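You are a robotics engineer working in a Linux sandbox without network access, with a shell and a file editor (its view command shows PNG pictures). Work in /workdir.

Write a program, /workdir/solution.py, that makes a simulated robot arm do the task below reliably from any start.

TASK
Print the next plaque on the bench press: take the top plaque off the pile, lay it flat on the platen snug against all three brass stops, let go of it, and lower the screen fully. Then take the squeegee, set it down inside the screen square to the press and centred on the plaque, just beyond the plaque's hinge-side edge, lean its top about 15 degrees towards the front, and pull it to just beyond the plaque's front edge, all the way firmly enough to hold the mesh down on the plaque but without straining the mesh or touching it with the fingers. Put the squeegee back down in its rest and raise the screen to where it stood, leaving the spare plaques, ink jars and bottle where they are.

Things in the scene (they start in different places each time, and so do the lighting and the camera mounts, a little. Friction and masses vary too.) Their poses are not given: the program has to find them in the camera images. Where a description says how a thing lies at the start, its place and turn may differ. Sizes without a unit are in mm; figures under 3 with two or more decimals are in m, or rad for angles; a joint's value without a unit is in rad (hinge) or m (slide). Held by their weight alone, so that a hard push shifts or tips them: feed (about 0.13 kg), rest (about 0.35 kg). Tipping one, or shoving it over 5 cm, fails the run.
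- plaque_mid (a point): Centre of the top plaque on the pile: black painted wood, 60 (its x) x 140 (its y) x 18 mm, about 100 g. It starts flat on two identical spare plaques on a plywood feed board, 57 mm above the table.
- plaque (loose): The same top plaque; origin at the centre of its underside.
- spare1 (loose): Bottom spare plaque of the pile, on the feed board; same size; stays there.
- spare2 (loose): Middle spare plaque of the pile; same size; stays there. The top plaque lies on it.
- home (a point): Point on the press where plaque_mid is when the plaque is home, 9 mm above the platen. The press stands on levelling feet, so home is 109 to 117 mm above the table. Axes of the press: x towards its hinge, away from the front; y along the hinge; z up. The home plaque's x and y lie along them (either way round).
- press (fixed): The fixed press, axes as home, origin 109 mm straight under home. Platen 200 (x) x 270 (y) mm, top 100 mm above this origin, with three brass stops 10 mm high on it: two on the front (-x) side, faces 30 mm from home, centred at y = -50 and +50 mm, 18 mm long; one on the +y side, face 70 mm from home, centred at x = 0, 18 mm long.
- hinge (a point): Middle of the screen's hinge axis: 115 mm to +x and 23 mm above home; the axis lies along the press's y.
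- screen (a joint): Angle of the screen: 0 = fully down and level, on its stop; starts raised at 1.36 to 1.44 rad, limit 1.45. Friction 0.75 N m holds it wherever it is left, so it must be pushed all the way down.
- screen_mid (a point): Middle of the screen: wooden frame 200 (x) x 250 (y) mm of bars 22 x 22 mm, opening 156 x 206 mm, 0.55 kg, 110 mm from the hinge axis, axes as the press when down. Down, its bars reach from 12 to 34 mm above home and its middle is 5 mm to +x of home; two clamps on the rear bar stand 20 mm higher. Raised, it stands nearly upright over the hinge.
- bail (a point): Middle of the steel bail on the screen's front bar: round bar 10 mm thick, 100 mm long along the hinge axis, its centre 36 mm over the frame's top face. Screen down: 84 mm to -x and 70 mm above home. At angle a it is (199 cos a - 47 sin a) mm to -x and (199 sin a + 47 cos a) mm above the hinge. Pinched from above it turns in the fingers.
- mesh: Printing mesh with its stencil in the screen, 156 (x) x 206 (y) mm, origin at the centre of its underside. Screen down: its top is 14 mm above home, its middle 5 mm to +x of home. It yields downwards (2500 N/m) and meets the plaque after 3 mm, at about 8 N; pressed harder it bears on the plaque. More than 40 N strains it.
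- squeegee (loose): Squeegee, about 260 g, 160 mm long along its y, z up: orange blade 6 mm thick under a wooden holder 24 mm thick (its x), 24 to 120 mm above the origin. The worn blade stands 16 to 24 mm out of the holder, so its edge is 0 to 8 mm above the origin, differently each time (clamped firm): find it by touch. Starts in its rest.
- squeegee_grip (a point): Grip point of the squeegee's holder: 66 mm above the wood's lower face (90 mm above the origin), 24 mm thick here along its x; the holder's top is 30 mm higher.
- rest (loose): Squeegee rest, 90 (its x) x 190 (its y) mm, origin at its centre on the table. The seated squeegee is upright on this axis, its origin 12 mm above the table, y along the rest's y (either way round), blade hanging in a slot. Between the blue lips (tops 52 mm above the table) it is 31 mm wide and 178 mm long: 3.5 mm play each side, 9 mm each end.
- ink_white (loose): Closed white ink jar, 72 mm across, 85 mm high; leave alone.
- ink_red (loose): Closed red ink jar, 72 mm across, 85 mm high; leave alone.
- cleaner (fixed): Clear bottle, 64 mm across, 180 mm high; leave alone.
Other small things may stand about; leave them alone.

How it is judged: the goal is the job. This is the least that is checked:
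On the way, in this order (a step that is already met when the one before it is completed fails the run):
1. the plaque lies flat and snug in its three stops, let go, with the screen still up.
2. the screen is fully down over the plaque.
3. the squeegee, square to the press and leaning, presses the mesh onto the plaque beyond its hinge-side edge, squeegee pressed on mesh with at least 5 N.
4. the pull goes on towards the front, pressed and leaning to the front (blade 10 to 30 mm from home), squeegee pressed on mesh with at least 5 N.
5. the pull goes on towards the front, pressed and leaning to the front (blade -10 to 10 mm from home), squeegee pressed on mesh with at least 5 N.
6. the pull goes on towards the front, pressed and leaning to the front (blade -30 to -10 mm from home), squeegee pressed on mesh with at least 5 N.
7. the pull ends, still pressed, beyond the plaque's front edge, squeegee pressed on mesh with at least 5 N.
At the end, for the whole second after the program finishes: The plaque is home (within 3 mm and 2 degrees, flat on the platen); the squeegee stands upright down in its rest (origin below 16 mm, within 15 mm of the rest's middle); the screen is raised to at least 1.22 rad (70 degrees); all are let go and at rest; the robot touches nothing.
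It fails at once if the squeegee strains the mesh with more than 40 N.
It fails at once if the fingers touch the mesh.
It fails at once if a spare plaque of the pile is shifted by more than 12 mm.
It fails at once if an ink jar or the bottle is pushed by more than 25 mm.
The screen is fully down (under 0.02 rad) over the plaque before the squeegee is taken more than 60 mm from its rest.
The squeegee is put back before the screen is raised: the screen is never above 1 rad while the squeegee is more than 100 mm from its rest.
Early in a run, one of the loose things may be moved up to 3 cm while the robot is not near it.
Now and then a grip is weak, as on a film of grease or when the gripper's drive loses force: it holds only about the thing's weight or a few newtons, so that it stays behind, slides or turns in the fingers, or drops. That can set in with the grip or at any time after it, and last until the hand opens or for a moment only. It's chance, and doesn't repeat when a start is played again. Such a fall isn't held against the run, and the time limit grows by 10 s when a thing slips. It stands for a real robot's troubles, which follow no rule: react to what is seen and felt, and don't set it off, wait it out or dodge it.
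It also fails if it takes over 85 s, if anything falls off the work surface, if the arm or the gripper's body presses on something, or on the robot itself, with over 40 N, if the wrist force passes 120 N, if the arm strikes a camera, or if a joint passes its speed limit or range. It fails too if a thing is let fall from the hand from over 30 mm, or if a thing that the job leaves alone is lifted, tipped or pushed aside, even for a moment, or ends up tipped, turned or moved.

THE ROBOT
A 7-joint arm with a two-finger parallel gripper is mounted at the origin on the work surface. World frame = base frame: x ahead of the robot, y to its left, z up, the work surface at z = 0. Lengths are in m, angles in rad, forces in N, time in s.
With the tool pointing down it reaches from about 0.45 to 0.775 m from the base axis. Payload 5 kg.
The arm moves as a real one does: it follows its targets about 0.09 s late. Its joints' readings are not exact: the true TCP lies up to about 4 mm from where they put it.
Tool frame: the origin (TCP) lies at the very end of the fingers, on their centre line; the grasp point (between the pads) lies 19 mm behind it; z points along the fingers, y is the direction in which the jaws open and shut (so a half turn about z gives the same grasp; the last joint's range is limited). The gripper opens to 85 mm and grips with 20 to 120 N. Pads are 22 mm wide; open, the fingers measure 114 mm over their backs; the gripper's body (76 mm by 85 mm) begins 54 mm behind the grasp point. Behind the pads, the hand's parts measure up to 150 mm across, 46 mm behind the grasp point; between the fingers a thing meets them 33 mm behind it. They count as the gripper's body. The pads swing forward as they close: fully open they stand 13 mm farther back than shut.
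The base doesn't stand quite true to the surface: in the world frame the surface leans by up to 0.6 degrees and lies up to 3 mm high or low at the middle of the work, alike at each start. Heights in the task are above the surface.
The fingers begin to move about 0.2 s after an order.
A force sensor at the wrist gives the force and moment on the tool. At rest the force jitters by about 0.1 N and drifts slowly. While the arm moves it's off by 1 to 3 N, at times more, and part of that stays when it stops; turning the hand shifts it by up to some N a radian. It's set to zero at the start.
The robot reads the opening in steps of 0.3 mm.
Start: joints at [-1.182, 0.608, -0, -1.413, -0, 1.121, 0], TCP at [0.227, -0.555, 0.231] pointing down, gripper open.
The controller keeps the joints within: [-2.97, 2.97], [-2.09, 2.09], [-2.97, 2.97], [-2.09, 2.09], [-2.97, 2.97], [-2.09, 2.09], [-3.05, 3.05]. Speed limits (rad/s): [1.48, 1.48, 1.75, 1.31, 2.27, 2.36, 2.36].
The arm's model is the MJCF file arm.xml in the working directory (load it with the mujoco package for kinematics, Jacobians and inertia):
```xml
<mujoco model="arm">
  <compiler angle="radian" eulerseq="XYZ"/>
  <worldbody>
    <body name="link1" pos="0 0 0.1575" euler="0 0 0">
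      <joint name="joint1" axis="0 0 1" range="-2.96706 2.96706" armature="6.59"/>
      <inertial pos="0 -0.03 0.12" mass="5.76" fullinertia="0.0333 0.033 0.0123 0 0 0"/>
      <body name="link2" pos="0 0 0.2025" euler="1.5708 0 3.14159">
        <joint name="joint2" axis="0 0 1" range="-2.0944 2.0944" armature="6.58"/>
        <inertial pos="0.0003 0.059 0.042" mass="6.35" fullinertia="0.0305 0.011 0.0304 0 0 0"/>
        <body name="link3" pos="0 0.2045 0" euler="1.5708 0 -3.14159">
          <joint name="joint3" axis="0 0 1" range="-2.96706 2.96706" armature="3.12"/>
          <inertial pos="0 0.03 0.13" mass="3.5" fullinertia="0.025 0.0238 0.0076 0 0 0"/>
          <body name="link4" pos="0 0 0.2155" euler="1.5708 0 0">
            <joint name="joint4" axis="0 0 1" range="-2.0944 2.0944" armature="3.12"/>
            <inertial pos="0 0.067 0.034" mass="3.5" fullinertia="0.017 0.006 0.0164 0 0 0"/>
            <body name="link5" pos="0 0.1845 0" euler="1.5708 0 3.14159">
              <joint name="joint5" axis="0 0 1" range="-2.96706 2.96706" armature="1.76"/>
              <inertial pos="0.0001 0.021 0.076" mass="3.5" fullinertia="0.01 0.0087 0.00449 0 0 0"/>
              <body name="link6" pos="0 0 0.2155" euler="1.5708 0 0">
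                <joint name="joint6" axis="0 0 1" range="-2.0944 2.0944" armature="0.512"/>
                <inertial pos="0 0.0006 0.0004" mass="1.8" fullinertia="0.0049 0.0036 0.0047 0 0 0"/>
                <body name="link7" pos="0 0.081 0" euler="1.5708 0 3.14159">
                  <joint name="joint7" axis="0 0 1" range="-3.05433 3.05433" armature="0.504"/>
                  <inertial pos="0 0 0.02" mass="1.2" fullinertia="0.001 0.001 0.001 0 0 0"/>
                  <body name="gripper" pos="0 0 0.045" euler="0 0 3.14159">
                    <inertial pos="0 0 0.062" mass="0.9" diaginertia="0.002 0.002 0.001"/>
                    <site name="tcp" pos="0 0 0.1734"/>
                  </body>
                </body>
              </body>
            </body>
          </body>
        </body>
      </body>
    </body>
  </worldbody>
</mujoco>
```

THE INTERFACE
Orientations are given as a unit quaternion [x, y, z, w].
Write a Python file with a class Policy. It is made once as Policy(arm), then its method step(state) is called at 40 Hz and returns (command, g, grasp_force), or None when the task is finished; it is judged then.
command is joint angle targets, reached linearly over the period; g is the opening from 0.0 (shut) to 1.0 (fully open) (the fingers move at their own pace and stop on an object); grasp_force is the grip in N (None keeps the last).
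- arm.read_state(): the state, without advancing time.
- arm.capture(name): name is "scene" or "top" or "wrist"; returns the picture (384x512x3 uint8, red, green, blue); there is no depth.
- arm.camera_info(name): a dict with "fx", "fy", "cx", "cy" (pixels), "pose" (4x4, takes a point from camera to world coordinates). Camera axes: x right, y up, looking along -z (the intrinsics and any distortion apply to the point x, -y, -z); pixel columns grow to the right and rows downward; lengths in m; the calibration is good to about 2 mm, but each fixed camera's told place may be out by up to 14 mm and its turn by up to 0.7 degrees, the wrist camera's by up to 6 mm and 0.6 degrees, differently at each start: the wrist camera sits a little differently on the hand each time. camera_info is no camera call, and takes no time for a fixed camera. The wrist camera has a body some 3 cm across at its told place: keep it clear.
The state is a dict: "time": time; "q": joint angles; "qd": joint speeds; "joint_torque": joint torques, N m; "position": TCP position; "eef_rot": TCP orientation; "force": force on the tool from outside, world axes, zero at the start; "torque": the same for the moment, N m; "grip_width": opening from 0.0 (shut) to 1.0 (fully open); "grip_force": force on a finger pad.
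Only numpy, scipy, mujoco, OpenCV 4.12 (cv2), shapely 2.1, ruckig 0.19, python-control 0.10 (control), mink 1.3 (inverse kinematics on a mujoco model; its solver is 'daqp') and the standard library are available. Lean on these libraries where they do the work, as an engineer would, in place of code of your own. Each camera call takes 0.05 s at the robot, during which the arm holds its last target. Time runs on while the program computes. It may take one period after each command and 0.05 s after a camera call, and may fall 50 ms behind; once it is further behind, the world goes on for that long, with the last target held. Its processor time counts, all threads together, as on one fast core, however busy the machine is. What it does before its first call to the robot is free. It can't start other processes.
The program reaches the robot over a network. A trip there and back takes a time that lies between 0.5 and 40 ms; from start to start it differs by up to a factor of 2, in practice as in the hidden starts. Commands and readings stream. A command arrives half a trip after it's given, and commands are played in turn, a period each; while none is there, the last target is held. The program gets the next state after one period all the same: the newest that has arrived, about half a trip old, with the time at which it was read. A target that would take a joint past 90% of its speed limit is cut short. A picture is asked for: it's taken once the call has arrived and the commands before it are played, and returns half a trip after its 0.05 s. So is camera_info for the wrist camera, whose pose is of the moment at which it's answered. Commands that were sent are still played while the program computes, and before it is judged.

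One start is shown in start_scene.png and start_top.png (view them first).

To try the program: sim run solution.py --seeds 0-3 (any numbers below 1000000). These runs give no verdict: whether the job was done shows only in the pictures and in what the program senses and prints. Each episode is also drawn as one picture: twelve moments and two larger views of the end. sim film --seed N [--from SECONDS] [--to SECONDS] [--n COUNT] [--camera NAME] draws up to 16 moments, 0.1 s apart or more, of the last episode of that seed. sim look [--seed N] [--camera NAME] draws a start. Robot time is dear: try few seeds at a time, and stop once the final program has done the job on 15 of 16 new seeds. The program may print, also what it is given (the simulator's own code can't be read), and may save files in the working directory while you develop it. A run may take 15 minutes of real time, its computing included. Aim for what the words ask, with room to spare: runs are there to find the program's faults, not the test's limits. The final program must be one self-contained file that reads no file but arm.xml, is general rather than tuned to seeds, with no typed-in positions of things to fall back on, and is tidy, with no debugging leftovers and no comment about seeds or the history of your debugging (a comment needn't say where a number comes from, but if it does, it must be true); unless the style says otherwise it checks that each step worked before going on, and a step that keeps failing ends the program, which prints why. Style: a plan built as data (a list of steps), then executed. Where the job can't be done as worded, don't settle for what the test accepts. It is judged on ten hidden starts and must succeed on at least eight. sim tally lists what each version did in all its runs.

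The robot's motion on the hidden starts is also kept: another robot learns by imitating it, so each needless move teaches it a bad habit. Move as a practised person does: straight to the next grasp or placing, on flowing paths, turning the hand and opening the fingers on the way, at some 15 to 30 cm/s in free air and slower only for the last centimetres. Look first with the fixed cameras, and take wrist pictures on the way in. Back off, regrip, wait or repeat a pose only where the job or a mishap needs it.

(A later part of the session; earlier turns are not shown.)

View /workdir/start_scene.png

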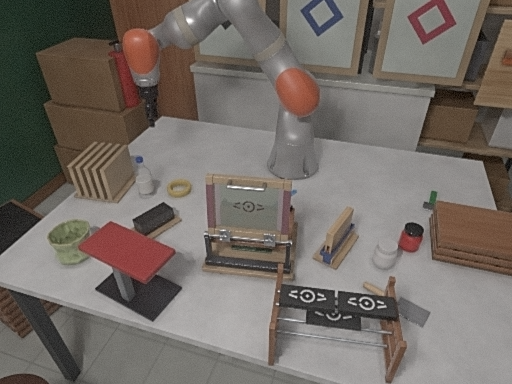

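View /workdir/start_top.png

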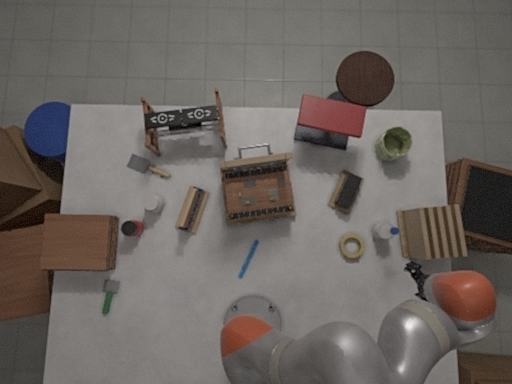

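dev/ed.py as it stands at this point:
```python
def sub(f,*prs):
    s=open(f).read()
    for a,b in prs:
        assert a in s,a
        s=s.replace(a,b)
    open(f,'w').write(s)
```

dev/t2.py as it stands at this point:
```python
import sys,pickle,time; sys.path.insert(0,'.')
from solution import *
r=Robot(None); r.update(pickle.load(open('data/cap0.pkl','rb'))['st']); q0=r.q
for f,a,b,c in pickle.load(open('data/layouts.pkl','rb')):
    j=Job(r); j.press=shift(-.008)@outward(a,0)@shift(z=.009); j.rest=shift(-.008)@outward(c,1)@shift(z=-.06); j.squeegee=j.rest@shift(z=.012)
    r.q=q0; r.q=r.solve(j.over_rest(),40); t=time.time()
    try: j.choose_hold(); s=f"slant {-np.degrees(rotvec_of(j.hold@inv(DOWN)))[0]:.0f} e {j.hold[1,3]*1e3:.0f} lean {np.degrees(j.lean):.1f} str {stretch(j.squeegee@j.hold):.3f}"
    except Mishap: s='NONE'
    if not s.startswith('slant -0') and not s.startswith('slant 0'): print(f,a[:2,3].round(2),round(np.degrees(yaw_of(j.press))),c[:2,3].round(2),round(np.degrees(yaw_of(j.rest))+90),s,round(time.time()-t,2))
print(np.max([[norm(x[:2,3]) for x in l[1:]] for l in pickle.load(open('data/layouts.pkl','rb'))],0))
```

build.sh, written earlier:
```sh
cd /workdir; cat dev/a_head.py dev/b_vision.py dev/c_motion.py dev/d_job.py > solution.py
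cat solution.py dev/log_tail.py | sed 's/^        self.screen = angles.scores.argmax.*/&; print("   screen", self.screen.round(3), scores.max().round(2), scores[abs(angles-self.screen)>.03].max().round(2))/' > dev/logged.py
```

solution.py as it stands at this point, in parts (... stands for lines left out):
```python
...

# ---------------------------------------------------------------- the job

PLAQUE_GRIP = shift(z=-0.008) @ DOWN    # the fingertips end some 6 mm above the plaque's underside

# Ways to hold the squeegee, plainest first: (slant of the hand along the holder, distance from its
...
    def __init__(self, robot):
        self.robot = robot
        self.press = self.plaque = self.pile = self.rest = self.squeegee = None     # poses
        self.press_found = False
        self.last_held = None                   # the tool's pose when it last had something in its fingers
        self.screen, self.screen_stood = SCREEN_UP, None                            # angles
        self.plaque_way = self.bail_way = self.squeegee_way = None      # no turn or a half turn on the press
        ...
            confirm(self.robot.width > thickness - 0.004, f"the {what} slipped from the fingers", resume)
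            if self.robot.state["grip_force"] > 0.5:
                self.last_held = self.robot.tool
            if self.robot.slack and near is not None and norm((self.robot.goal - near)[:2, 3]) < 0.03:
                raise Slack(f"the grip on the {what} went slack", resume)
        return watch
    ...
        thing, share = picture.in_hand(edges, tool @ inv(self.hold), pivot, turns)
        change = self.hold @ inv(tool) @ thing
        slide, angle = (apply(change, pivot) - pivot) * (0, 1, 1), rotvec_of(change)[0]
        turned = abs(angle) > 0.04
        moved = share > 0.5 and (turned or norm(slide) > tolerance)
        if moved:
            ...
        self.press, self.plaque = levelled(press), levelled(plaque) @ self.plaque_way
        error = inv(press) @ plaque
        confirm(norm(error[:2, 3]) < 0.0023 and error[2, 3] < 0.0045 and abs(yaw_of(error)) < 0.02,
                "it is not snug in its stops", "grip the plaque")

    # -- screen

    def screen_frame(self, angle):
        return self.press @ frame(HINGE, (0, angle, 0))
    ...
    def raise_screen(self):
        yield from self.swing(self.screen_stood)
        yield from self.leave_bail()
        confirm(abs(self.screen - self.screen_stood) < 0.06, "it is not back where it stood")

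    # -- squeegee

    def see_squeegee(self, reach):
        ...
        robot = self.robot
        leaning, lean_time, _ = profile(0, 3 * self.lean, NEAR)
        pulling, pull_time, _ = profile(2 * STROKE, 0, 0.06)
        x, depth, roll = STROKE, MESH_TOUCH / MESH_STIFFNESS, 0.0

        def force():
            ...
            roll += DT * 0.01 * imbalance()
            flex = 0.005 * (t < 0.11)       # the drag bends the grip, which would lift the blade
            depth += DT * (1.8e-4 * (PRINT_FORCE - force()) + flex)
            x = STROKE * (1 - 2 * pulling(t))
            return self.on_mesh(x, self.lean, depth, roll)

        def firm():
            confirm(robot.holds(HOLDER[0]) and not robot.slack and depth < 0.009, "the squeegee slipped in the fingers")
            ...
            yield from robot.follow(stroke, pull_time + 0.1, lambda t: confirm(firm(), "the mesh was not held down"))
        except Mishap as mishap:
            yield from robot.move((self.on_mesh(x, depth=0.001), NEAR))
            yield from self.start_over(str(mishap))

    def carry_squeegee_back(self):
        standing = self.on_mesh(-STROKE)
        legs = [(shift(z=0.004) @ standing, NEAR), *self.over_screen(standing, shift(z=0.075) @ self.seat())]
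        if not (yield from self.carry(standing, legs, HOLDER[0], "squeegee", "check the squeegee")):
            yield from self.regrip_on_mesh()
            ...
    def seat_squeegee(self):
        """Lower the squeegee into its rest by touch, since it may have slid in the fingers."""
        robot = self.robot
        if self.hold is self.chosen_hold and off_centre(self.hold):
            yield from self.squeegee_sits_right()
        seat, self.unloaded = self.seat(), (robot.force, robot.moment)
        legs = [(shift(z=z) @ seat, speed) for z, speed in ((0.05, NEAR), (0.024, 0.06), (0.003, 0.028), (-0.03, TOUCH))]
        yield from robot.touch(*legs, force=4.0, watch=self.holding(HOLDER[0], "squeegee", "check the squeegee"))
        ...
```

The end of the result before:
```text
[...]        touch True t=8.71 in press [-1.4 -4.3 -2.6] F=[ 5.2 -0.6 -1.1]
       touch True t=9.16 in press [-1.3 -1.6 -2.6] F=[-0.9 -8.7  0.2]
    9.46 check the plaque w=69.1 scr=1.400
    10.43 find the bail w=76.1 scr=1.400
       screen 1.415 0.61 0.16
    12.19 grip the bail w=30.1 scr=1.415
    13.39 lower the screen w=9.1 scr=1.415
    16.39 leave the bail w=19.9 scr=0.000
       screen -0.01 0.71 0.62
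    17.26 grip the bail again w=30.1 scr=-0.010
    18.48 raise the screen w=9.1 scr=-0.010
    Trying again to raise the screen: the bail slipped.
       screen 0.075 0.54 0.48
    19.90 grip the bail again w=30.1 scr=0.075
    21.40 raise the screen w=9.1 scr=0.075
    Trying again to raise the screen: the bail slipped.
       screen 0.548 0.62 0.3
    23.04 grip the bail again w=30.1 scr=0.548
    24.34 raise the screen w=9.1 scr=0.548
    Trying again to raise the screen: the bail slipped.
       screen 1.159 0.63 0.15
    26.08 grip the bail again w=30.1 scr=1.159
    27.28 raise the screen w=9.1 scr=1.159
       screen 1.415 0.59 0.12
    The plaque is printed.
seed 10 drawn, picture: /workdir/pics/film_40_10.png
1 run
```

```bash
cd /workdir; python - <<'E'
import sys; sys.path.insert(0,'dev')
from ed import sub
sub('dev/d_job.py',("abs(angle) > 0.04","abs(angle) > 0.07"),("TRIES = 3","TRIES = 4"),
("""            if self.robot.slack and near""","""            self.slackened |= self.robot.slack
            if self.robot.slack and near"""),("        self.press_found = False\n","        self.press_found = self.slackened = False\n"),
("""        if self.hold is self.chosen_hold and off_centre(self.hold):
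            yield from self.squeegee_sits_right()
""","""        if self.slackened and off_centre(self.hold):
            self.slackened = False
            yield from self.squeegee_sits_right()
"""),("        standing = self.on_mesh(-STROKE)\n","        standing, self.slackened = self.on_mesh(-STROKE), False\n"),
('''"grip the plaque")

    # -- screen''','''"grip the plaque")
        print(f"Plaque seen {1000 * norm(error[:2, 3]):.1f} mm and {np.degrees(abs(yaw_of(error))):.1f} degrees from home.")

    # -- screen'''),
("x, depth, roll = STROKE, MESH_TOUCH / MESH_STIFFNESS, 0.0","x, depth, roll, forces = STROKE, MESH_TOUCH / MESH_STIFFNESS, 0.0, []"),
("            x = STROKE * (1 - 2 * pulling(t))\n","            x = STROKE * (1 - 2 * pulling(t))\n            forces.append(force())\n"),
("""            yield from self.start_over(str(mishap))
""","""            yield from self.start_over(str(mishap))
        print(f"Pulled with {min(forces):.0f} to {max(forces):.0f} N, leaning {np.degrees(self.lean):.1f} degrees.")
"""),('''"it is not back where it stood")
''','''"it is not back where it stood")
        print(f"Screen raised to {self.screen:.2f} rad; it stood at {self.screen_stood:.2f}.")
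'''),("    # the fingertips end some 6 mm above the plaque's underside","    # the fingertips stay above the plaque's underside"))
E
sh dev/build.sh; cp solution.py dev/vis.py; python dev/t1.py | head -71 | tr -d '[]' | awk '{a=$2-$3;b=$4-$5;c=$6-$7; if(a<.08||b<.08||c<.08) print}'; python dev/t2.py | grep -c NONE; python -m pyflakes solution.py; awk 'length>120{print FILENAME": "FNR}' solution.py; sed -n '/^# -* motion/,$p' solution.py | head -c 29000
```

```bash
cd /workdir; sed -n '/^    # -- screen/,$p' solution.py
```

```text
data/cap3.pkl 0.6  0.54 0.69 0.33 0.66 0.54 0.36
data/looks/20.pkl 0.67 0.51 0.74 0.43 0.54 0.53 0.38
data/looks/24.pkl 0.6  0.55 0.66 0.5  0.69 0.55 0.38
data/looks/44.pkl 0.63 0.55 0.68 0.48 0.7  0.56 0.37
data/looks/48.pkl 0.67 0.51 0.68 0.35 0.59 0.54 0.31
data/looks/54.pkl 0.67 0.5  0.63 0.45 0.62 0.55 0.46
data/looks/69.pkl 0.62 0.51 0.63 0.32 0.57 0.5  0.42
data/looks/71.pkl 0.54 0.48 0.63 0.35 0.59 0.45 0.38
1
solution.py: 215
solution.py: 359
solution.py: 812
solution.py: 870
solution.py: 998
solution.py: 1098
# ---------------------------------------------------------------- motion

def profile(distance, angle, speed):
    """Smooth progress from 0 to 1: (function of time, duration, time taken to gather speed)."""
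    request, course = ruckig.InputParameter(1), ruckig.Trajectory(1)
    request.target_position = [1.0]
    request.max_velocity, request.max_acceleration, request.max_jerk = (
        [1 / max(distance / linear, angle / angular, 1e-4)]
        for linear, angular in ((speed, 1.45), (0.9, 4.0), (7.0, 30.0)))
    ruckig.Ruckig(1).calculate(request, course)
    return (lambda t: course.at_time(np.clip(t, 0, course.duration))[0][0],
            course.duration, sum(course.profiles[0][0].t[:3]))


class Robot:
    """Cartesian moves, touch and the wrist camera. Moves are generators of commands."""

    def __init__(self, arm):
        model = mujoco.MjModel.from_xml_path("arm.xml")
        self.arm = arm
        self.joints = mink.Configuration(model)
        self.tcp_task = mink.FrameTask("tcp", "site", position_cost=1.0, orientation_cost=0.08)
        self.elbow_task = mink.PostureTask(model, cost=0.002 * np.eye(7)[2])
        self.elbow_task.set_target(np.zeros(7))
        self.limits = [mink.ConfigurationLimit(model, min_distance_from_limits=0.012)]
        self.state = self.q = self.goal = self.mount = self.lens = None
        self.opening, self.squeeze = JAW_SPAN, 40.0
        self.free_force = np.zeros(3)       # the force reading just before the last grip or touch

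    def update(self, state):
        self.state = state
        if self.q is None:
            self.q, self.goal = np.array(state["q"]), self.tool

    @property
    def tool(self):
        return frame(self.state["position"], Rotation.from_quat(self.state["eef_rot"]).as_rotvec())

    @property
    def force(self):
        return np.array(self.state["force"])

    @property
    def moment(self):
        return np.array(self.state["torque"])

    @property
    def width(self):
        return self.state["grip_width"] * JAW_SPAN

    @property
    def slack(self):
        return self.state["grip_force"] < 0.4 * self.squeeze

    def solve(self, pose, rounds=2):
        self.joints.update(self.q)
        self.tcp_task.set_target(mink.SE3.from_matrix(pose))
        for _ in range(rounds):
            change = mink.solve_ik(self.joints, [self.tcp_task, self.elbow_task], 1.0, "daqp",
                                   damping=1e-6, limits=self.limits)
            self.joints.integrate_inplace(change, min(1.0, 0.4 / (abs(change).max() + 1e-9)))
        return self.joints.q.copy()

    def reaches(self, pose):
        """Whether the arm can take a pose, with the wrist neither straight nor at its limit."""
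        q = self.solve(pose, rounds=12)
        return norm(self.tcp_task.compute_error(self.joints)) < 0.003 and 0.25 < q[5] < 2.05

    def command(self):
        return self.q, self.opening / JAW_SPAN, self.squeeze

    def wait(self, seconds, until=lambda: False):
        for _ in range(round(seconds / DT)):
            if until():
                return
            yield self.command()

    def follow(self, path, duration, until=lambda t: False):
        """Track path(t), slowing its clock where a joint would run fast. True if `until` ended it.
        If `until` raises a Mishap, the arm brakes along the path before that is passed on."""
        t, rate, mishap = 0.0, 1.0, None
        while t < duration and rate > 0:
            t += rate * DT
            self.goal = path(t)
            change = self.solve(self.goal) - self.q
            load = max(abs(change / (JOINT_SPEED * DT)).max(), 1e-6)
            self.q = self.q + change * min(1.0, 0.85 / load)
            rate = rate - 0.2 if mishap else np.clip(rate * 0.72 / load, 0.1, min(1.0, rate + 0.05))
            yield self.command()
            try:
                if not mishap and until(t):
                    return True
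            except Mishap as raised:
                mishap = raised
        if mishap:
            raise mishap
        return False

    def route(self, legs):
        """A path through legs (pose, speed), each begun while the one before is slowing down.
        Returns the path and the time at which each leg ends."""
        start, pieces, ends, braking = self.goal, [], [0.0], 0.0
        for before, (pose, speed) in zip([start] + [leg[0] for leg in legs], legs):
            offset, rotvec = pose[:3, 3] - before[:3, 3], rotvec_of(pose @ inv(before))
            progress, duration, ramp = profile(norm(offset), norm(rotvec * (2, 2, 1)), speed)
            begin = ends[-1] - min(braking, ramp)
            pieces.append((begin, progress, offset, rotvec))
            ends.append(begin + duration)
            braking = ramp

        def path(t):
            pose = start.copy()
            for begin, progress, offset, rotvec in pieces:
                share = progress(t - begin)
                pose[:3, 3] += share * offset
                pose[:3, :3] = turn(*share * rotvec)[:3, :3] @ pose[:3, :3]
            return pose
        return path, ends

    def move(self, *legs, watch=lambda: None):
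        """Move through free air. `watch` is called every period and may raise a Mishap."""
        path, ends = self.route(legs)
        if (yield from self.follow(path, ends[-1], lambda t: watch() or (t > 0.3 and norm(self.force) > 25))):
            back = shift(*0.005 * self.force / norm(self.force)) @ self.tool
            yield from self.follow(lambda t: back, 0.1)
            raise Mishap("the hand ran into something")

    def touch(self, *legs, force, watch, from_contact=False):
        """Move through legs until `force` opposes the last one, and stop there. True if it did."""
        path, ends = self.route(legs)
        direction = legs[-1][0][:3, 3] - (legs[-2][0] if legs[1:] else self.goal)[:3, 3]
        direction /= norm(direction)
        first = self.force

        def felt(t):
            watch()
            if t < ends[-2] and not from_contact:
                self.free_force = 0.8 * self.free_force + 0.2 * np.clip(self.force, first - 2, first + 2)
                return (first - self.force) @ direction > force + 8
            return t > 0.2 and (self.free_force - self.force) @ direction > force

        touched = yield from self.follow(path, ends[-1] + 0.15, felt)
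        if touched:
            self.halt(direction)
        return touched

    def halt(self, direction):
        """Take back the lead that the target has over the arm in a direction."""
        self.goal = shift(*direction * ((self.tool - self.goal)[:3, 3] @ direction)) @ self.goal
        self.q = self.solve(self.goal)

    def grip(self, thickness, squeeze):
        """Close the fingers; True if they take firm hold of something of that thickness."""
        self.opening, self.squeeze = 0.0, squeeze
        widths = []

        def stopped():
            widths.append(self.width)
            return len(widths) > 3 and abs(widths[-4] - self.width) < 0.0004 and self.width < thickness + 0.004
        yield from self.wait(0.2)
        self.free_force = self.force
        yield from self.wait(1.5, stopped)
        return self.holds(thickness) and not self.slack

    def holds(self, thickness):
        return abs(self.width - thickness) < 0.004

    def release(self, opening):
        clear = min(self.width + 0.008, opening - 0.001)
        self.opening = opening
        yield from self.wait(1.0, lambda: self.width > clear)

    def calibrate(self):
        """Find where the wrist camera sits on the hand from its view of the open fingers."""
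        image, self.lens = self.arm.capture("wrist"), self.arm.camera_info("wrist")
        told = inv(self.tool) @ self.lens["pose"]
        picture, edges = Picture(image, self.lens, told), fingertip_edges()
        guess = picture.search(edges, [shift(z=z) for z in (-0.006, -0.002, 0.002, 0.006)], 0.011, 0.001)
        error, share = picture.fit(edges, guess, (0.005, 0.005, 0.005, 0, 0, 0.01))
        self.mount = inv(error) @ told
        return share > 0.6

    def look(self):
        """A wrist picture from where the last move ended, with the hand left out."""
        yield from self.wait(0.3, lambda: norm((self.tool - self.goal)[:3, 3]) < 0.0006)
        image = self.arm.capture("wrist")
        yield self.command()
        picture = Picture(image, self.lens, self.tool @ self.mount)
        for side in (-1, 1):
            finger = self.tool @ shift(y=side * self.width / 2, z=-0.013 * (self.width / JAW_SPAN) ** 2.5)
            picture.ignore(finger @ shift(y=side * 0.006, z=-0.019), (0.024, 0.015, 0.040))
            picture.ignore(finger @ shift(y=side * 0.015, z=-0.052), (0.040, 0.034, 0.030))
        picture.ignore(self.tool @ shift(z=-0.085), (0.029, 0.080, 0.020))
        return picture


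# ---------------------------------------------------------------- the job

PLAQUE_GRIP = shift(z=-0.008) @ DOWN    # the fingertips stay above the plaque's underside

# Ways to hold the squeegee, plainest first: (slant of the hand along the holder, distance from its
# middle, lean in the pull), in degrees and mm. On a press close to the robot only a slanted hand
# keeps the wrist far enough from the shoulder for the elbow's range.
SQUEEGEE_HOLDS = [(0, 0, 15), (10, 0, 15), (20, 0, 15), (30, 0, 15), (30, 0, 13.5), (30, 25, 13.5),
                  (35, 45, 13.5), (35, 45, 12), (42, 48, 12), (50, 50, 12), (56, 52, 12)]


def squeegee_grip(slant, offset):
    """The tool in the squeegee's frame: high on the holder, so that the fingers pass over the bail."""
    return shift(y=offset, z=HOLDER_TOP - 0.015) @ turn(x=-slant) @ DOWN @ shift(z=0.015)


def off_centre(hold):
    """Whether a thing held like this would be turned by its own weight in a weak grip."""
    return abs(apply(hold, PAD_CENTRE)[1]) > 0.015


def fit_plaque(picture, guess, tilt):
    """Fit a plaque's top face, inside whatever sticks out below it. The score, up to 1, is high
    for a whole outline round a plain, colourless face."""
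    spread = (0.005, 0.005, 0.008, tilt, tilt, 0.05)
    pose, _ = picture.fit(PLAQUE_EDGES, guess, np.multiply(spread, (1, 1, 1, 0, 0, 1)))
    pose, share = picture.fit(PLAQUE_EDGES, pose, spread, (12, 8, 4, 2.5), innermost=True)
    in_view = picture.in_view(picture.trace(PLAQUE_EDGES, pose)[0]).mean()
    pattern = picture.rank(PLAQUE_FACE, [pose])[0][0]
    colour = abs(picture.warmth(apply(pose, PLAQUE_FACE.points))).sum() / len(PLAQUE_FACE.points)
    return pose, share * in_view - 1.5 * pattern - colour


class Job:
    """What is known about the bench, and the actions that the plan is made of."""

    def __init__(self, robot):
        self.robot = robot
        self.press = self.plaque = self.pile = self.rest = self.squeegee = None     # poses
        self.press_found = self.slackened = False
        self.last_held = None                   # the tool's pose when it last had something in its fingers
        self.screen, self.screen_stood = SCREEN_UP, None                            # angles
        self.plaque_way = self.bail_way = self.squeegee_way = None      # no turn or a half turn on the press
        self.hold = self.chosen_hold = None     # the tool in the frame of the thing it holds
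        self.lean = None
        self.blade = 0.0                        # height of the blade's edge in the squeegee's frame
        self.unloaded = None                    # force and moment readings with the blade off the mesh

    def holding(self, thickness, what, resume, near=None):
        """A watch on the grip. While the tool is still over the pose `near`, a slack grip counts too."""
        def watch():
            confirm(self.robot.width > thickness - 0.004, f"the {what} slipped from the fingers", resume)
            if self.robot.state["grip_force"] > 0.5:
                self.last_held = self.robot.tool
            self.slackened |= self.robot.slack
            if self.robot.slack and near is not None and norm((self.robot.goal - near)[:2, 3]) < 0.03:
                raise Slack(f"the grip on the {what} went slack", resume)
        return watch

    def carry(self, start, legs, thickness, what, resume):
        """Lift a thing and carry it through legs. If the grip goes slack as it rises, it is lowered
        to `start` instead; the result is then False."""
        robot = self.robot
        try:
            yield from robot.move(*legs, watch=self.holding(thickness, what, resume, near=start))
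            return True
        except Slack:
            if not robot.slack:     # it has come back while the arm was braking
                onward = list(dropwhile(lambda leg: leg[0][2, 3] < robot.goal[2, 3] - 0.002, legs))
                return (yield from self.carry(start, onward, thickness, what, resume))
            yield from robot.touch((shift(z=0.6 * (robot.goal - start)[2, 3] + 0.001) @ start, NEAR), (start, 0.05),
                                   force=10.0, watch=self.holding(thickness, what, resume))
            return False

    def check_hold(self, picture, edges, tolerance):
        """See how a thing sits between the pads. If it has slid or turned, amend the hold and return False."""
        tool = self.robot.tool
        pivot = apply(self.hold, PAD_CENTRE)
        turns = np.sign(pivot[1]) * np.arange(0, 0.7, 0.02) if off_centre(self.hold) else [0]
        thing, share = picture.in_hand(edges, tool @ inv(self.hold), pivot, turns)
        change = self.hold @ inv(tool) @ thing
        slide, angle = (apply(change, pivot) - pivot) * (0, 1, 1), rotvec_of(change)[0]
        turned = abs(angle) > 0.07
        moved = share > 0.5 and (turned or norm(slide) > tolerance)
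        if moved:
            self.hold = inv(frame(pivot + slide, (angle * turned, 0, 0)) @ shift(*-pivot)) @ self.hold
        return not moved

    def survey(self):
        arm = self.robot.arm
        info = arm.camera_info("top")
        picture = Picture(arm.capture("top"), info, info["pose"])
        confirm(self.robot.calibrate(), "the wrist camera does not show the fingertips")
        press, press_score = picture.spot(PRESS_SKETCH, HOME_HEIGHT + PLATEN_Z)
        pile, pile_score = picture.spot(PILE_SKETCH, PILE_HEIGHT, [(press, 0.17)])
        rest, rest_score = picture.spot(REST_SKETCH, 0.06, [(press, 0.17), (pile, 0.12)])
        confirm(min(press_score, pile_score, rest_score) > 0.4, "press, pile and rest are not all in view")
        self.press = outward(press, 0) @ shift(z=-PLATEN_Z)
        self.plaque = self.pile = outward(pile, 1)
        self.rest = outward(rest, 1) @ shift(z=-0.06)
        self.plaque_way = turn(z=np.pi * ((inv(self.press) @ pile)[1, 3] < 0))
        yield self.robot.command()

    def past_screen(self, start, end):
        """Legs from start to end that pass in front of the raised screen, high enough for the elbow."""
        a, b = ((inv(self.press) @ pose)[:3, 3] for pose in (start, end))
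        corners = []
        for x, y, _ in (a, b):
            near_side = box(-0.05, 0.1 * np.sign(y), 0.3, 0.22 * np.sign(y))
            if abs(y) > 0.15 and x > -0.05 and LineString([a, b]).intersects(near_side):
                corners.append((-0.06, np.clip(y, -0.2, 0.2), max(a[2], b[2])))
        points = apply(self.press, [a, *corners, b])
        if LineString(points).distance(Point(0, 0)) < 0.4 and a[1] * b[1] < -0.15 ** 2:
            points = points if corners else np.linspace(*points, 3)
            radius = LineString(points).distance(Point(0, 0))
            points[1:-1, 2] = np.maximum(points[1:-1, 2], SHOULDER[2] - HAND_LENGTH + np.sqrt(0.42 ** 2 - radius ** 2))
        shares = np.cumsum(norm(np.diff(points, axis=0), axis=1) + 1e-6)
        rotvec = rotvec_of(end @ inv(start))
        return [(frame(point, rotvec * share / shares[-1]) @ turn(*rotvec_of(start)), FAST)
                for point, share in zip(points[1:], shares)]

    # -- plaque

    def is_spare(self, plaque):
        offset = (plaque - self.pile)[:3, 3]
        return norm(offset[:2]) < 0.02 and offset[2] < -PLAQUE[2] / 2

    def seek_fallen_plaque(self):
        """Look down on where the plaque was last held: it may lie on the table, the pile or the platen."""
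        robot = self.robot
        x, y = self.last_held[:2, 3]
        view = shift(z=0.25 - self.last_held[2, 3]) @ self.last_held @ shift(x=0.01)
        self.last_held = shift(*0.4 * (self.pile - view)[:2, 3]) @ view      # where to look next, if need be
        yield from robot.move((view, FAST))
        picture = yield from robot.look()
        finds = []
        for z in (PLAQUE[2] / 2, self.pile[2, 3], self.press[2, 3]):
            trials = [frame((x, y, z), (0, 0, yaw)) for yaw in np.arange(0, np.pi, 0.1)]
            for _, guess in picture.rank(PLAQUE_EDGES, trials, 0.13, 0.006)[:8]:
                finds.append(fit_plaque(picture, guess, tilt=0.05))
        plaque, score = max(finds, key=lambda find: find[1] - self.is_spare(find[0]))
        confirm(score > 0.45 and not self.is_spare(plaque), "the fallen plaque is not seen lying flat")
        self.plaque = outward(levelled(plaque), 1)
        if plaque[2, 3] > 0.09 and self.plaque[:3, 1] @ (self.press @ self.plaque_way)[:3, 1] < 0:
            self.plaque = self.plaque @ turn(z=np.pi)

    def find_plaque(self):
        robot, untouched = self.robot, self.hold is None
        robot.opening = JAW_SPAN
        if self.plaque is None or not untouched and norm((self.last_held - self.plaque)[:3, 3]) > 0.05:
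            yield from self.seek_fallen_plaque()
        view = self.plaque @ shift(y=0.012, z=max(0.115, 0.16 - self.plaque[2, 3])) @ DOWN
        yield from robot.move(*self.past_screen(robot.goal, view))
        picture = yield from robot.look()
        trials = [self.plaque @ turn(z=angle) for angle in np.arange(-6, 7) * 0.04]
        guess = picture.search(PLAQUE_EDGES, trials, 0.057 if untouched else 0.015)
        plaque, score = fit_plaque(picture, guess, tilt=0 if untouched else 0.05)
        if score > 0.1:
            self.plaque = levelled(plaque)
        if untouched:
            self.pile = self.plaque
        elif self.is_spare(plaque):
            self.plaque = None
        confirm(score > 0.35 and self.plaque is not None, "the plaque's outline is not clear")

    def hold_for_fallen_plaque(self):
        """The hold nearest the plaque's middle at which the hand stays clear of the platen's rim."""
        for offset in (0, -0.025, 0.025, -0.05, 0.05):
            hold = shift(y=offset) @ PLAQUE_GRIP
            hand = MultiPoint(apply(inv(self.press) @ self.plaque @ hold, HAND_OUTLINE)).convex_hull
            if self.plaque[2, 3] > 0.09 or not hand.intersects(box(-0.1, -0.135, 0.1, 0.135)):
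                return hold
        raise Mishap("it lies too close beside the press for the hand")

    def grip_plaque(self):
        robot, fallen = self.robot, norm((self.plaque - self.pile)[:3, 3]) > 0.02
        self.hold = self.hold_for_fallen_plaque() if fallen else PLAQUE_GRIP
        self.last_held = grip = self.plaque @ self.hold
        robot.opening = PLAQUE_OPENING
        yield from robot.move((shift(z=0.03) @ grip, NEAR if fallen else FAST), (grip, 0.05 if fallen else NEAR))
        if not (yield from robot.grip(PLAQUE[0], 35.0)):
            missed = not robot.holds(PLAQUE[0])
            yield from robot.release(PLAQUE_OPENING)
            raise Mishap("the fingers have no firm hold", "find the plaque" if missed else None)

    def carry_plaque(self):
        robot = self.robot
        view = self.press @ shift(-0.015, 0, 0.062) @ self.plaque_way @ shift(y=0.045) @ self.hold
        lifted = shift(z=(view - robot.goal)[2, 3]) @ robot.goal
        legs = [(lifted, FAST), *self.past_screen(lifted, view)]
        if self.press_found and norm((self.plaque - self.press)[:3, 3]) < 0.04:
            legs = [(shift(z=0.02) @ robot.goal, NEAR)]
        if not (yield from self.carry(robot.goal, legs, PLAQUE[0], "plaque", "find the plaque")):
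            yield from robot.release(JAW_SPAN)
            raise Mishap("the grip went slack", "find the plaque")

    def find_press(self):
        robot = self.robot
        picture = yield from robot.look()
        self.holding(PLAQUE[0], "plaque", "find the plaque")()
        self.check_hold(picture, PLAQUE_EDGES, 0.001)
        if self.press_found:
            return
        picture.ignore(robot.tool @ inv(self.hold), PLAQUE + 0.004)
        spread = (0.01, 0.01, 0.005, 0.005, 0.005, 0.1)
        press, share = picture.locate(PLATEN_EDGES, self.press, 0.039, 0.08, spread, rise=0.01)
        if share < 0.62:
            press, share = picture.locate(PLATEN_EDGES, press @ turn(z=0.02), 0.03, 0.08, spread, rise=0.01)
        confirm(share > 0.55, "the platen's markings are not clear")
        press, _ = picture.fit(RULER_EDGES, levelled(press), spread)
        self.rest = shift(*(press - self.press)[:2, 3]) @ self.rest     # the top camera's error
        self.press, self.press_found = levelled(press), True

    def seat_plaque(self):
        """Touch the platen beside the stops, then slide to the front stops and on to the side stop."""
        robot, (x, y, z) = self.robot, self.press[:3, :3].T
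        beside = self.press @ shift(0.005, -0.005) @ self.plaque_way @ self.hold
        watch = self.holding(PLAQUE[0], "plaque", "find the plaque")
        yield from robot.touch((shift(z=0.02) @ beside, FAST), (shift(z=0.006) @ beside, 0.06),
                               (shift(z=-0.006) @ beside, TOUCH), force=3.0, watch=watch)
        for ease, slide in ((0.0007 * z, -0.010 * x), (0.0001 * x, 0.012 * y)):
            eased = shift(*ease) @ robot.goal
            yield from robot.touch((eased, NEAR), (shift(*slide) @ eased, 0.012),
                                   force=5.0, watch=watch, from_contact=True)
        yield from robot.release(PLAQUE_OPENING)

    def check_plaque(self):
        """Rise from the plaque and see that it lies in the stops."""
        robot = self.robot
        yield from robot.move((shift(z=0.02) @ robot.goal, NEAR),
                              (self.press @ shift(-0.005, 0, 0.09) @ self.plaque_way @ shift(y=0.02) @ DOWN, FAST))
        picture = yield from robot.look()
        press, press_share = picture.fit(RULER_EDGES, self.press, (0.005, 0.005, 0.005, 0.01, 0.01, 0.02))
        spread = (0.005, 0.005, 0.002, 0.01, 0.01, 0.05)
        plaque, share = picture.fit(PLAQUE_EDGES, press, spread)
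        if share < 0.8:
            plaque, share = max((plaque, share), picture.locate(PLAQUE_EDGES, press, 0.03, 0.15, spread),
                                key=lambda find: find[1])
        confirm(min(share, press_share) > 0.6, "the plaque is not seen on the platen", "find the plaque")
        self.press, self.plaque = levelled(press), levelled(plaque) @ self.plaque_way
        error = inv(press) @ plaque
        confirm(norm(error[:2, 3]) < 0.0023 and error[2, 3] < 0.0045 and abs(yaw_of(error)) < 0.02,
                "it is not snug in its stops", "grip the plaque")
        print(f"Plaque seen {1000 * norm(error[:2, 3]):.1f} mm and {np.degrees(abs(yaw_of(error))):.1f} degrees from home.")

    # -- screen

    def screen_frame(self, angle):
        return self.press @ frame(HINGE, (0, angle, 0))

    def at_bail(self, angle, above=0.0, lean=0.0):
        """The tool pinching the bail, or above it, with its top leant towards the hinge."""
        bail = apply(frame(HINGE, (0, angle, 0)), BAIL)
        return self.press @ frame(bail, (0, lean, 0)) @ shift(z=above - 0.016) @ self.bail_way @ DOWN

    def bail_lean(self, angle, above=0.0):
        """The least lean that puts the bail in comfortable reach."""
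        return next((lean for lean in sorted(np.arange(-0.3, 0.5, 0.02), key=abs)
                     if 0.43 < stretch(self.at_bail(angle, above, lean)) < 0.775), 0.0)

    def over_bail(self):
        return self.at_bail(self.screen, 0.055, self.bail_lean(self.screen, 0.055))

    def see_screen(self, doubt):
        """Measure the screen's angle, which is within `doubt` of what it is thought to be."""
        picture = yield from self.robot.look()

        def likeness(angle):
            """High where the front bar shows sharp edges and an even wood colour, and the bail is grey."""
            pose = self.screen_frame(angle)
            edges, face = front_bar(picture.eye_in(pose))
            edges = select(edges, picture.in_view(picture.trace(edges, pose)[0]))
            wood, steel = picture.warmth(apply(pose, face)), picture.warmth(apply(pose, BAIL_POINTS))
            if min(len(edges.points), len(wood), len(steel)) < 4:
                return -1.0
            sharpness = picture.rank(edges, [pose], blur=1.2)[0][0]
            return sharpness + min(wood.mean(), 0.22) - 2 * (wood.std() + abs(steel).mean())

        angles = np.arange(max(self.screen - doubt, -0.02), min(self.screen + doubt, 1.462), 0.005)
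        scores = np.array([likeness(angle) for angle in angles]) - 0.2 * abs(angles - self.screen)
        confirm(scores.max() > 0.2, "the screen's front bar is not clear")
        self.screen = angles[scores.argmax()]

    def find_bail(self):
        self.bail_way, self.robot.opening = self.plaque_way, BAIL_OPENING
        legs = [(self.over_bail(), FAST)]
        if self.robot.goal[2, 3] < self.press[2, 3] + 0.2:
            legs.insert(0, (self.press @ shift(-0.005, 0, 0.27) @ self.bail_way @ DOWN, FAST))
        yield from self.robot.move(*legs)
        yield from self.see_screen(0.07)
        self.screen_stood = min(self.screen, 1.43)

    def leave_bail(self):
        """Let go, rise from the bail and see where the screen stands."""
        yield from self.robot.release(BAIL_OPENING)
        yield from self.robot.move((self.over_bail(), 0.2))
        yield from self.see_screen(0.35)

    def grip_bail(self):
        robot, lean = self.robot, self.bail_lean(self.screen)
        robot.opening = BAIL_OPENING
        yield from robot.move((self.at_bail(self.screen, 0.045, lean), FAST), (self.at_bail(self.screen, 0, lean), NEAR))
        confirm((yield from robot.grip(BAIL_THICKNESS, 25.0)), "the fingers have no firm hold")

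    def swing(self, target, onto_stop=False):
        """Take the bail round the hinge, giving way across its path. True if the stop was felt."""
        robot, start, radius = self.robot, self.screen, norm(BAIL)
        leans = self.bail_lean(start), self.bail_lean(target)
        progress, duration, _ = profile(abs(target - start) * radius, 0, 0.17)
        unloaded, give = robot.force, np.zeros(2)

        def path(t):
            nonlocal give
            creep = onto_stop * max(0, t - duration + 0.1) * 0.011 / radius
            self.screen = start + (target - start) * progress(t) - creep
            across = self.screen_frame(self.screen)[:3, :3] @ np.c_[BAIL / radius, (0, 1, 0)]
            strain = (robot.force - robot.free_force) @ across
            give = np.clip(give + 5e-4 * DT * (strain - np.clip(strain, -1.5, 1.5)), -0.012, 0.012)
            return shift(*across @ give) @ self.at_bail(self.screen, 0, np.interp(progress(t), (0, 1), leans))

        def stopped(t):
            nonlocal unloaded
            confirm(robot.holds(BAIL_THICKNESS) and not robot.slack, "the bail slipped")
            if t < duration - 0.2:
                unloaded = 0.8 * unloaded + 0.2 * robot.force
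                return False
            return onto_stop and (robot.force - unloaded)[2] > 6

        return (yield from robot.follow(path, duration + onto_stop * 1.8, stopped))

    def lower_screen(self):
        felt = yield from self.swing(0.028, onto_stop=True)
        self.robot.halt(self.press[:3, 2])
        confirm(felt and self.screen < 0.035, "the screen's stop was not felt")
        yield from self.robot.release(0.06)
        self.screen = 0.0

    def raise_screen(self):
        yield from self.swing(self.screen_stood)
        yield from self.leave_bail()
        confirm(abs(self.screen - self.screen_stood) < 0.06, "it is not back where it stood")
        print(f"Screen raised to {self.screen:.2f} rad; it stood at {self.screen_stood:.2f}.")

    # -- squeegee

    def see_squeegee(self, reach):
        """Locate the rest and the squeegee in it."""
        picture = yield from self.robot.look()
        seated = HOLDER_EDGES._replace(points=HOLDER_EDGES.points + (0, 0, SEAT_HEIGHT))
        rest = self.rest
        for span, swing in ((reach, 0.25), (0.009, 0.05)):
            edges = join([rest_edges(picture.eye_in(rest)), seated])
            rest = picture.search(edges, [rest @ turn(z=a) for a in np.linspace(-swing, swing, 9)], span)
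        rest, rest_share = picture.fit(rest_edges(picture.eye_in(rest)), rest, (0.01, 0.01, 0.004, 0, 0, 0.1))
        squeegee, share = picture.locate(HOLDER_EDGES, rest @ shift(z=SEAT_HEIGHT), 0.003, 0,
                                         (0.004, 0.01, 0.002, 0, 0, 0.03))
        if rest_share > 0.35:
            self.rest, self.squeegee = rest,
```

```text
    # -- screen

    def screen_frame(self, angle):
        return self.press @ frame(HINGE, (0, angle, 0))

    def at_bail(self, angle, above=0.0, lean=0.0):
        """The tool pinching the bail, or above it, with its top leant towards the hinge."""
        bail = apply(frame(HINGE, (0, angle, 0)), BAIL)
        return self.press @ frame(bail, (0, lean, 0)) @ shift(z=above - 0.016) @ self.bail_way @ DOWN

    def bail_lean(self, angle, above=0.0):
        """The least lean that puts the bail in comfortable reach."""
        return next((lean for lean in sorted(np.arange(-0.3, 0.5, 0.02), key=abs)
                     if 0.43 < stretch(self.at_bail(angle, above, lean)) < 0.775), 0.0)

    def over_bail(self):
        return self.at_bail(self.screen, 0.055, self.bail_lean(self.screen, 0.055))

    def see_screen(self, doubt):
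        """Measure the screen's angle, which is within `doubt` of what it is thought to be."""
        picture = yield from self.robot.look()

        def likeness(angle):
            """High where the front bar shows sharp edges and an even wood colour, and the bail is grey."""
            pose = self.screen_frame(angle)
            edges, face = front_bar(picture.eye_in(pose))
            edges = select(edges, picture.in_view(picture.trace(edges, pose)[0]))
            wood, steel = picture.warmth(apply(pose, face)), picture.warmth(apply(pose, BAIL_POINTS))
            if min(len(edges.points), len(wood), len(steel)) < 4:
                return -1.0
            sharpness = picture.rank(edges, [pose], blur=1.2)[0][0]
            return sharpness + min(wood.mean(), 0.22) - 2 * (wood.std() + abs(steel).mean())

        angles = np.arange(max(self.screen - doubt, -0.02), min(self.screen + doubt, 1.462), 0.005)
        scores = np.array([likeness(angle) for angle in angles]) - 0.2 * abs(angles - self.screen)
        confirm(scores.max() > 0.2, "the screen's front bar is not clear")
        self.screen = angles[scores.argmax()]

    def find_bail(self):
        self.bail_way, self.robot.opening = self.plaque_way, BAIL_OPENING
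        legs = [(self.over_bail(), FAST)]
        if self.robot.goal[2, 3] < self.press[2, 3] + 0.2:
            legs.insert(0, (self.press @ shift(-0.005, 0, 0.27) @ self.bail_way @ DOWN, FAST))
        yield from self.robot.move(*legs)
        yield from self.see_screen(0.07)
        self.screen_stood = min(self.screen, 1.43)

    def leave_bail(self):
        """Let go, rise from the bail and see where the screen stands."""
        yield from self.robot.release(BAIL_OPENING)
        yield from self.robot.move((self.over_bail(), 0.2))
        yield from self.see_screen(0.35)

    def grip_bail(self):
        robot, lean = self.robot, self.bail_lean(self.screen)
        robot.opening = BAIL_OPENING
        yield from robot.move((self.at_bail(self.screen, 0.045, lean), FAST), (self.at_bail(self.screen, 0, lean), NEAR))
        confirm((yield from robot.grip(BAIL_THICKNESS, 25.0)), "the fingers have no firm hold")

    def swing(self, target, onto_stop=False):
        """Take the bail round the hinge, giving way across its path. True if the stop was felt."""
        robot, start, radius = self.robot, self.screen, norm(BAIL)
        leans = self.bail_lean(start), self.bail_lean(target)
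        progress, duration, _ = profile(abs(target - start) * radius, 0, 0.17)
        unloaded, give = robot.force, np.zeros(2)

        def path(t):
            nonlocal give
            creep = onto_stop * max(0, t - duration + 0.1) * 0.011 / radius
            self.screen = start + (target - start) * progress(t) - creep
            across = self.screen_frame(self.screen)[:3, :3] @ np.c_[BAIL / radius, (0, 1, 0)]
            strain = (robot.force - robot.free_force) @ across
            give = np.clip(give + 5e-4 * DT * (strain - np.clip(strain, -1.5, 1.5)), -0.012, 0.012)
            return shift(*across @ give) @ self.at_bail(self.screen, 0, np.interp(progress(t), (0, 1), leans))

        def stopped(t):
            nonlocal unloaded
            confirm(robot.holds(BAIL_THICKNESS) and not robot.slack, "the bail slipped")
            if t < duration - 0.2:
                unloaded = 0.8 * unloaded + 0.2 * robot.force
                return False
            return onto_stop and (robot.force - unloaded)[2] > 6

        return (yield from robot.follow(path, duration + onto_stop * 1.8, stopped))

    def lower_screen(self):
        felt = yield from self.swing(0.028, onto_stop=True)
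        self.robot.halt(self.press[:3, 2])
        confirm(felt and self.screen < 0.035, "the screen's stop was not felt")
        yield from self.robot.release(0.06)
        self.screen = 0.0

    def raise_screen(self):
        yield from self.swing(self.screen_stood)
        yield from self.leave_bail()
        confirm(abs(self.screen - self.screen_stood) < 0.06, "it is not back where it stood")
        print(f"Screen raised to {self.screen:.2f} rad; it stood at {self.screen_stood:.2f}.")

    # -- squeegee

    def see_squeegee(self, reach):
        """Locate the rest and the squeegee in it."""
        picture = yield from self.robot.look()
        seated = HOLDER_EDGES._replace(points=HOLDER_EDGES.points + (0, 0, SEAT_HEIGHT))
        rest = self.rest
        for span, swing in ((reach, 0.25), (0.009, 0.05)):
            edges = join([rest_edges(picture.eye_in(rest)), seated])
            rest = picture.search(edges, [rest @ turn(z=a) for a in np.linspace(-swing, swing, 9)], span)
        rest, rest_share = picture.fit(rest_edges(picture.eye_in(rest)), rest, (0.01, 0.01, 0.004, 0, 0, 0.1))
        squeegee, share = picture.locate(HOLDER_EDGES, rest @ shift(z=SEAT_HEIGHT), 0.003, 0,
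                                         (0.004, 0.01, 0.002, 0, 0, 0.03))
        if rest_share > 0.35:
            self.rest, self.squeegee = rest, squeegee
        confirm(min(share, rest_share) > 0.55, "the squeegee is not seen in its rest")

    def over_rest(self):
        return self.rest @ shift(y=0.015, z=0.23) @ DOWN

    def find_squeegee(self, reach=0.051):
        robot = self.robot
        robot.opening = 0.06
        rise = np.clip((self.over_rest() - robot.goal)[2, 3], 0, 0.05)
        yield from robot.move((shift(z=rise) @ robot.goal, FAST), (self.over_rest(), FAST))
        yield from self.see_squeegee(reach)

    def on_mesh(self, x, lean=0.0, depth=0.0, roll=0.0):
        """The tool when the blade's edge is `x` from home and `depth` under the slack mesh's top."""
        edge = self.press @ shift(x, 0, 0.014 - depth + 0.003 * np.sin(lean)) @ turn(x=roll) @ turn(y=-lean)
        return edge @ shift(z=-self.blade) @ self.squeegee_way @ self.hold

    def aloft(self, tool):
        """The pose above `tool` at which the blade passes over the lowered screen and its bail."""
        return shift(z=self.press[2, 3] + 0.088 - (tool @ inv(self.hold))[2, 3]) @ tool

    def over_screen(self, start, end):
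        """Legs that take the squeegee up, across and down, swinging out where the elbow needs it."""
        a, b = self.aloft(start), self.aloft(end)
        middle = frame((a + b)[:3, 3] / 2, rotvec_of(b @ inv(a)) / 2) @ turn(*rotvec_of(a))
        out = (apply(middle, (0, 0, -HAND_LENGTH)) - SHOULDER) * (0.46 / stretch(middle) - 1)
        between = [shift(*out) @ middle] if stretch(middle) < 0.42 else []
        return [(pose, FAST) for pose in (a, *between, b, end)]

    def choose_hold(self):
        self.blade = 0.008
        for slant, offset, lean in SQUEEGEE_HOLDS:
            options = []
            for side in (-1, 1):
                for way in (0, np.pi):
                    self.hold = squeegee_grip(side * np.radians(slant), side * offset / 1000)
                    self.squeegee_way, self.lean = turn(z=way), np.radians(lean)
                    take, end = self.squeegee @ self.hold, self.on_mesh(-STROKE, self.lean, 0.004)
                    poses = take, self.aloft(take), end
                    if all(0.418 < stretch(pose) < 0.805 for pose in poses):
                        options.append((side, norm(rotvec_of(end @ inv(take))), self.hold, self.squeegee_way, poses))
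            for *_, self.hold, self.squeegee_way, poses in sorted(options, key=lambda option: option[:2]):
                if all(map(self.robot.reaches, poses)):
                    return
        raise Mishap("no hold on the squeegee reaches both its rest and the end of the pull")

    def grip_squeegee(self):
        robot = self.robot
        self.choose_hold()
        self.chosen_hold, self.blade, robot.opening = self.hold, 0.0, 0.05
        grip = self.squeegee @ self.hold
        yield from robot.move((shift(z=0.045) @ grip, FAST), (grip, NEAR))
        if not (yield from robot.grip(HOLDER[0], SQUEEGEE_SQUEEZE)):
            missed = not robot.holds(HOLDER[0])
            yield from robot.release(0.05)
            raise Mishap("the fingers have no firm hold", "find the squeegee" if missed else None)

    def squeegee_sits_right(self):
        picture = yield from self.robot.look()
        return self.check_hold(picture, holder_edges(picture.eye_in(self.robot.tool @ inv(self.hold))), 0.0065)

    def carry_squeegee(self):
        robot = self.robot
        legs = self.over_screen(robot.goal, self.on_mesh(STROKE, depth=-0.04 if off_centre(self.hold) else -0.028))
        if not (yield from self.carry(robot.goal, legs, HOLDER[0], "squeegee", "find the squeegee")):
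            yield from robot.release(0.06)
            raise Mishap("the grip went slack", "find the squeegee")

    def regrip_on_mesh(self):
        """Renew the chosen hold while the squeegee stands on its blade, kept upright by the eased fingers."""
        robot = self.robot
        standing = self.press @ shift(*(inv(self.press) @ robot.goal @ inv(self.hold))[:2, 3], 0.013) @ self.squeegee_way
        self.hold, self.blade = self.chosen_hold, 0.0
        for play in (0.007, 0.012, 0.018):
            yield from robot.release(HOLDER[0] + play)
            yield from robot.wait(0.15)
            picture = yield from robot.look()
            edges = holder_edges(picture.eye_in(standing))
            guess = picture.search(edges, [standing @ shift(z=z) for z in np.arange(-3, 4) * 0.002],
                                   (play / 2 + 0.001, 0.02), 0.0007, 1.2)
            seen, share = picture.fit(edges, guess, (0.002, 0.003, 0.002, 0, 0, 0.03))
            offset = (inv(standing) @ seen)[:3, 3] * (0, 1, 1) * (share > 0.5)
            yield from robot.move((standing @ shift(*offset) @ self.hold, NEAR))
            if (yield from robot.grip(HOLDER[0], SQUEEGEE_SQUEEZE)):
                return
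        raise Mishap("the squeegee cannot be gripped again", "find the squeegee")

    def set_blade(self):
        """Find the worn blade's edge by touching the mesh with it."""
        robot = self.robot
        sits_right = yield from self.squeegee_sits_right()
        self.blade, self.unloaded = 0.0, (robot.force, robot.moment)
        touched = yield from robot.touch(
            (self.on_mesh(STROKE, depth=-0.022), NEAR), (self.on_mesh(STROKE, depth=0.02), 0.02),
            force=MESH_TOUCH, watch=self.holding(HOLDER[0], "squeegee", "find the squeegee"))
        self.blade = (self.on_mesh(STROKE, depth=MESH_TOUCH / MESH_STIFFNESS) - robot.goal)[2, 3]
        if not (touched and sits_right and abs(self.blade - 0.002) < 0.011) or robot.slack:
            yield from self.start_over("the squeegee slipped in the fingers")

    def start_over(self, why):
        yield from self.regrip_on_mesh()
        yield from self.robot.move((shift(z=0.015) @ self.robot.goal, NEAR), (self.on_mesh(STROKE, depth=-0.025), NEAR))
        raise Mishap(why, "set the blade down")

    def imbalance(self):
        """Moment about the blade's middle, as when one end bears harder than the other."""
        robot, (force, moment) = self.robot, self.unloaded
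        lever = apply(robot.tool, (0, 0, -SENSOR_SETBACK)) - (robot.tool @ inv(self.hold))[:3, 3]
        return robot.moment - moment + np.cross(lever, robot.force - force)

    def pull(self):
        """Lean the squeegee about its edge while pressing harder, then pull at an even force."""
        robot = self.robot
        leaning, lean_time, _ = profile(0, 3 * self.lean, NEAR)
        pulling, pull_time, _ = profile(2 * STROKE, 0, 0.06)
        x, depth, roll, forces = STROKE, MESH_TOUCH / MESH_STIFFNESS, 0.0, []

        def force():
            return (robot.force - self.unloaded[0])[2]

        def imbalance():
            return self.imbalance() @ self.press[:3, 0]

        def press_down(t):
            nonlocal depth, roll
            roll += DT * 0.035 * imbalance()
            depth += DT * (0.8e-4 * (PRINT_FORCE - force()) + 8e-4 * max(0, 8 - force()))
            return self.on_mesh(x, self.lean * leaning(t), depth, roll)

        def stroke(t):
            nonlocal x, depth, roll
            roll += DT * 0.01 * imbalance()
            flex = 0.005 * (t < 0.11)       # the drag bends the grip, which would lift the blade
            depth += DT * (1.8e-4 * (PRINT_FORCE - force()) + flex)
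            x = STROKE * (1 - 2 * pulling(t))
            forces.append(force())
            return self.on_mesh(x, self.lean, depth, roll)

        def firm():
            confirm(robot.holds(HOLDER[0]) and not robot.slack and depth < 0.009, "the squeegee slipped in the fingers")
            return force() > 8.5

        def ready(t):
            return firm() and t > lean_time and force() > PRINT_FORCE - 4 and abs(imbalance()) < 0.045 * force()

        try:
            yield from robot.follow(press_down, lean_time + 2.5, ready)
            yield from robot.follow(stroke, pull_time + 0.1, lambda t: confirm(firm(), "the mesh was not held down"))
        except Mishap as mishap:
            yield from robot.move((self.on_mesh(x, depth=0.001), NEAR))
            yield from self.start_over(str(mishap))
        print(f"Pulled with {min(forces):.0f} to {max(forces):.0f} N, leaning {np.degrees(self.lean):.1f} degrees.")

    def carry_squeegee_back(self):
        standing, self.slackened = self.on_mesh(-STROKE), False
        legs = [(shift(z=0.004) @ standing, NEAR), *self.over_screen(standing, shift(z=0.075) @ self.seat())]
        if not (yield from self.carry(standing, legs, HOLDER[0], "squeegee", "check the squeegee")):
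            yield from self.regrip_on_mesh()
            raise Mishap("the grip went slack")

    def seat(self):
        """The tool when the squeegee stands in the middle of its rest."""
        return shift(*(self.rest - self.squeegee)[:2, 3]) @ self.squeegee @ self.hold

    def seat_squeegee(self):
        """Lower the squeegee into its rest by touch, since it may have slid in the fingers."""
        robot = self.robot
        if self.slackened and off_centre(self.hold):
            self.slackened = False
            yield from self.squeegee_sits_right()
        seat, self.unloaded = self.seat(), (robot.force, robot.moment)
        legs = [(shift(z=z) @ seat, speed) for z, speed in ((0.05, NEAR), (0.024, 0.06), (0.003, 0.028), (-0.03, TOUCH))]
        yield from robot.touch(*legs, force=4.0, watch=self.holding(HOLDER[0], "squeegee", "check the squeegee"))
        if (robot.goal - seat)[2, 3] > 0.027:       # one end stands on a lip: go up, and away from that end
            self.hold = shift(y=-0.007 * np.sign(self.imbalance() @ self.rest[:3, 0])) @ self.hold
            yield from robot.move((shift(z=0.07) @ seat, NEAR), (shift(z=0.07) @ self.seat(), NEAR))
            raise Mishap("it caught on its rest")
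        yield from robot.release(0.06)

    def check_squeegee(self):
        yield from self.find_squeegee(reach=0.009)
        self.bail_way = turn(z=np.pi * ((inv(self.press) @ self.rest)[1, 1] < 0))
        offset = (inv(self.rest) @ self.squeegee)[:3, 3]
        if norm(offset[:2]) > 0.012 or offset[2] > SEAT_HEIGHT + 0.007:
            yield from self.grip_squeegee()
            yield from self.robot.move((shift(z=0.05) @ self.robot.goal, NEAR))
            raise Mishap("it is not down in its rest", "seat the squeegee")


# After a mishap the step's remedy is run, if it has one, and the plan goes on from the step named
# by the mishap, or else by `retry_from`, or else from the step itself.
Step = namedtuple("Step", "name action remedy retry_from", defaults=(None, None))

PLAN = [
    Step("survey the bench", Job.survey),
    Step("find the plaque", Job.find_plaque),
    Step("grip the plaque", Job.grip_plaque),
    Step("carry the plaque", Job.carry_plaque),
    Step("find the press", Job.find_press),
    Step("seat the plaque", Job.seat_plaque),
    Step("check the plaque", Job.check_plaque),
    Step("find the bail", Job.find_bail),
    Step("grip the bail", Job.grip_bail, Job.leave_bail),
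    Step("lower the screen", Job.lower_screen, Job.leave_bail, "grip the bail"),
    Step("find the squeegee", Job.find_squeegee),
    Step("grip the squeegee", Job.grip_squeegee),
    Step("carry the squeegee", Job.carry_squeegee),
    Step("set the blade down", Job.set_blade),
    Step("pull the squeegee", Job.pull),
    Step("carry the squeegee back", Job.carry_squeegee_back),
    Step("seat the squeegee", Job.seat_squeegee),
    Step("check the squeegee", Job.check_squeegee),
    Step("grip the bail again", Job.grip_bail, Job.leave_bail),
    Step("raise the screen", Job.raise_screen, Job.leave_bail, "grip the bail again"),
]
TRIES = 4


def execute(plan, job):
    """Run the steps in turn; one that keeps failing ends the run."""
    names, failures = [step.name for step in plan], Counter()
    index, remedy = 0, None
    while index < len(plan):
        step = plan[index]
        try:
            if remedy:
                yield from remedy(job)
            yield from step.action(job)
            index, remedy = index + 1, None
        except Mishap as mishap:
            failures[step.name] += 1
            if failures[step.name] >= TRIES:
                print(f"Stopped: could not {step.name}: {mishap}.")
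                return
            print(f"Trying again to {step.name}: {mishap}.")
            index, remedy = names.index(mishap.resume or step.retry_from or step.name), step.remedy
    print("The plaque is printed.")


class Policy:
    def __init__(self, arm):
        self.robot = Robot(arm)
        self.commands = execute(PLAN, Job(self.robot))

    def step(self, state):
        self.robot.update(state)
        return next(self.commands, None)
```

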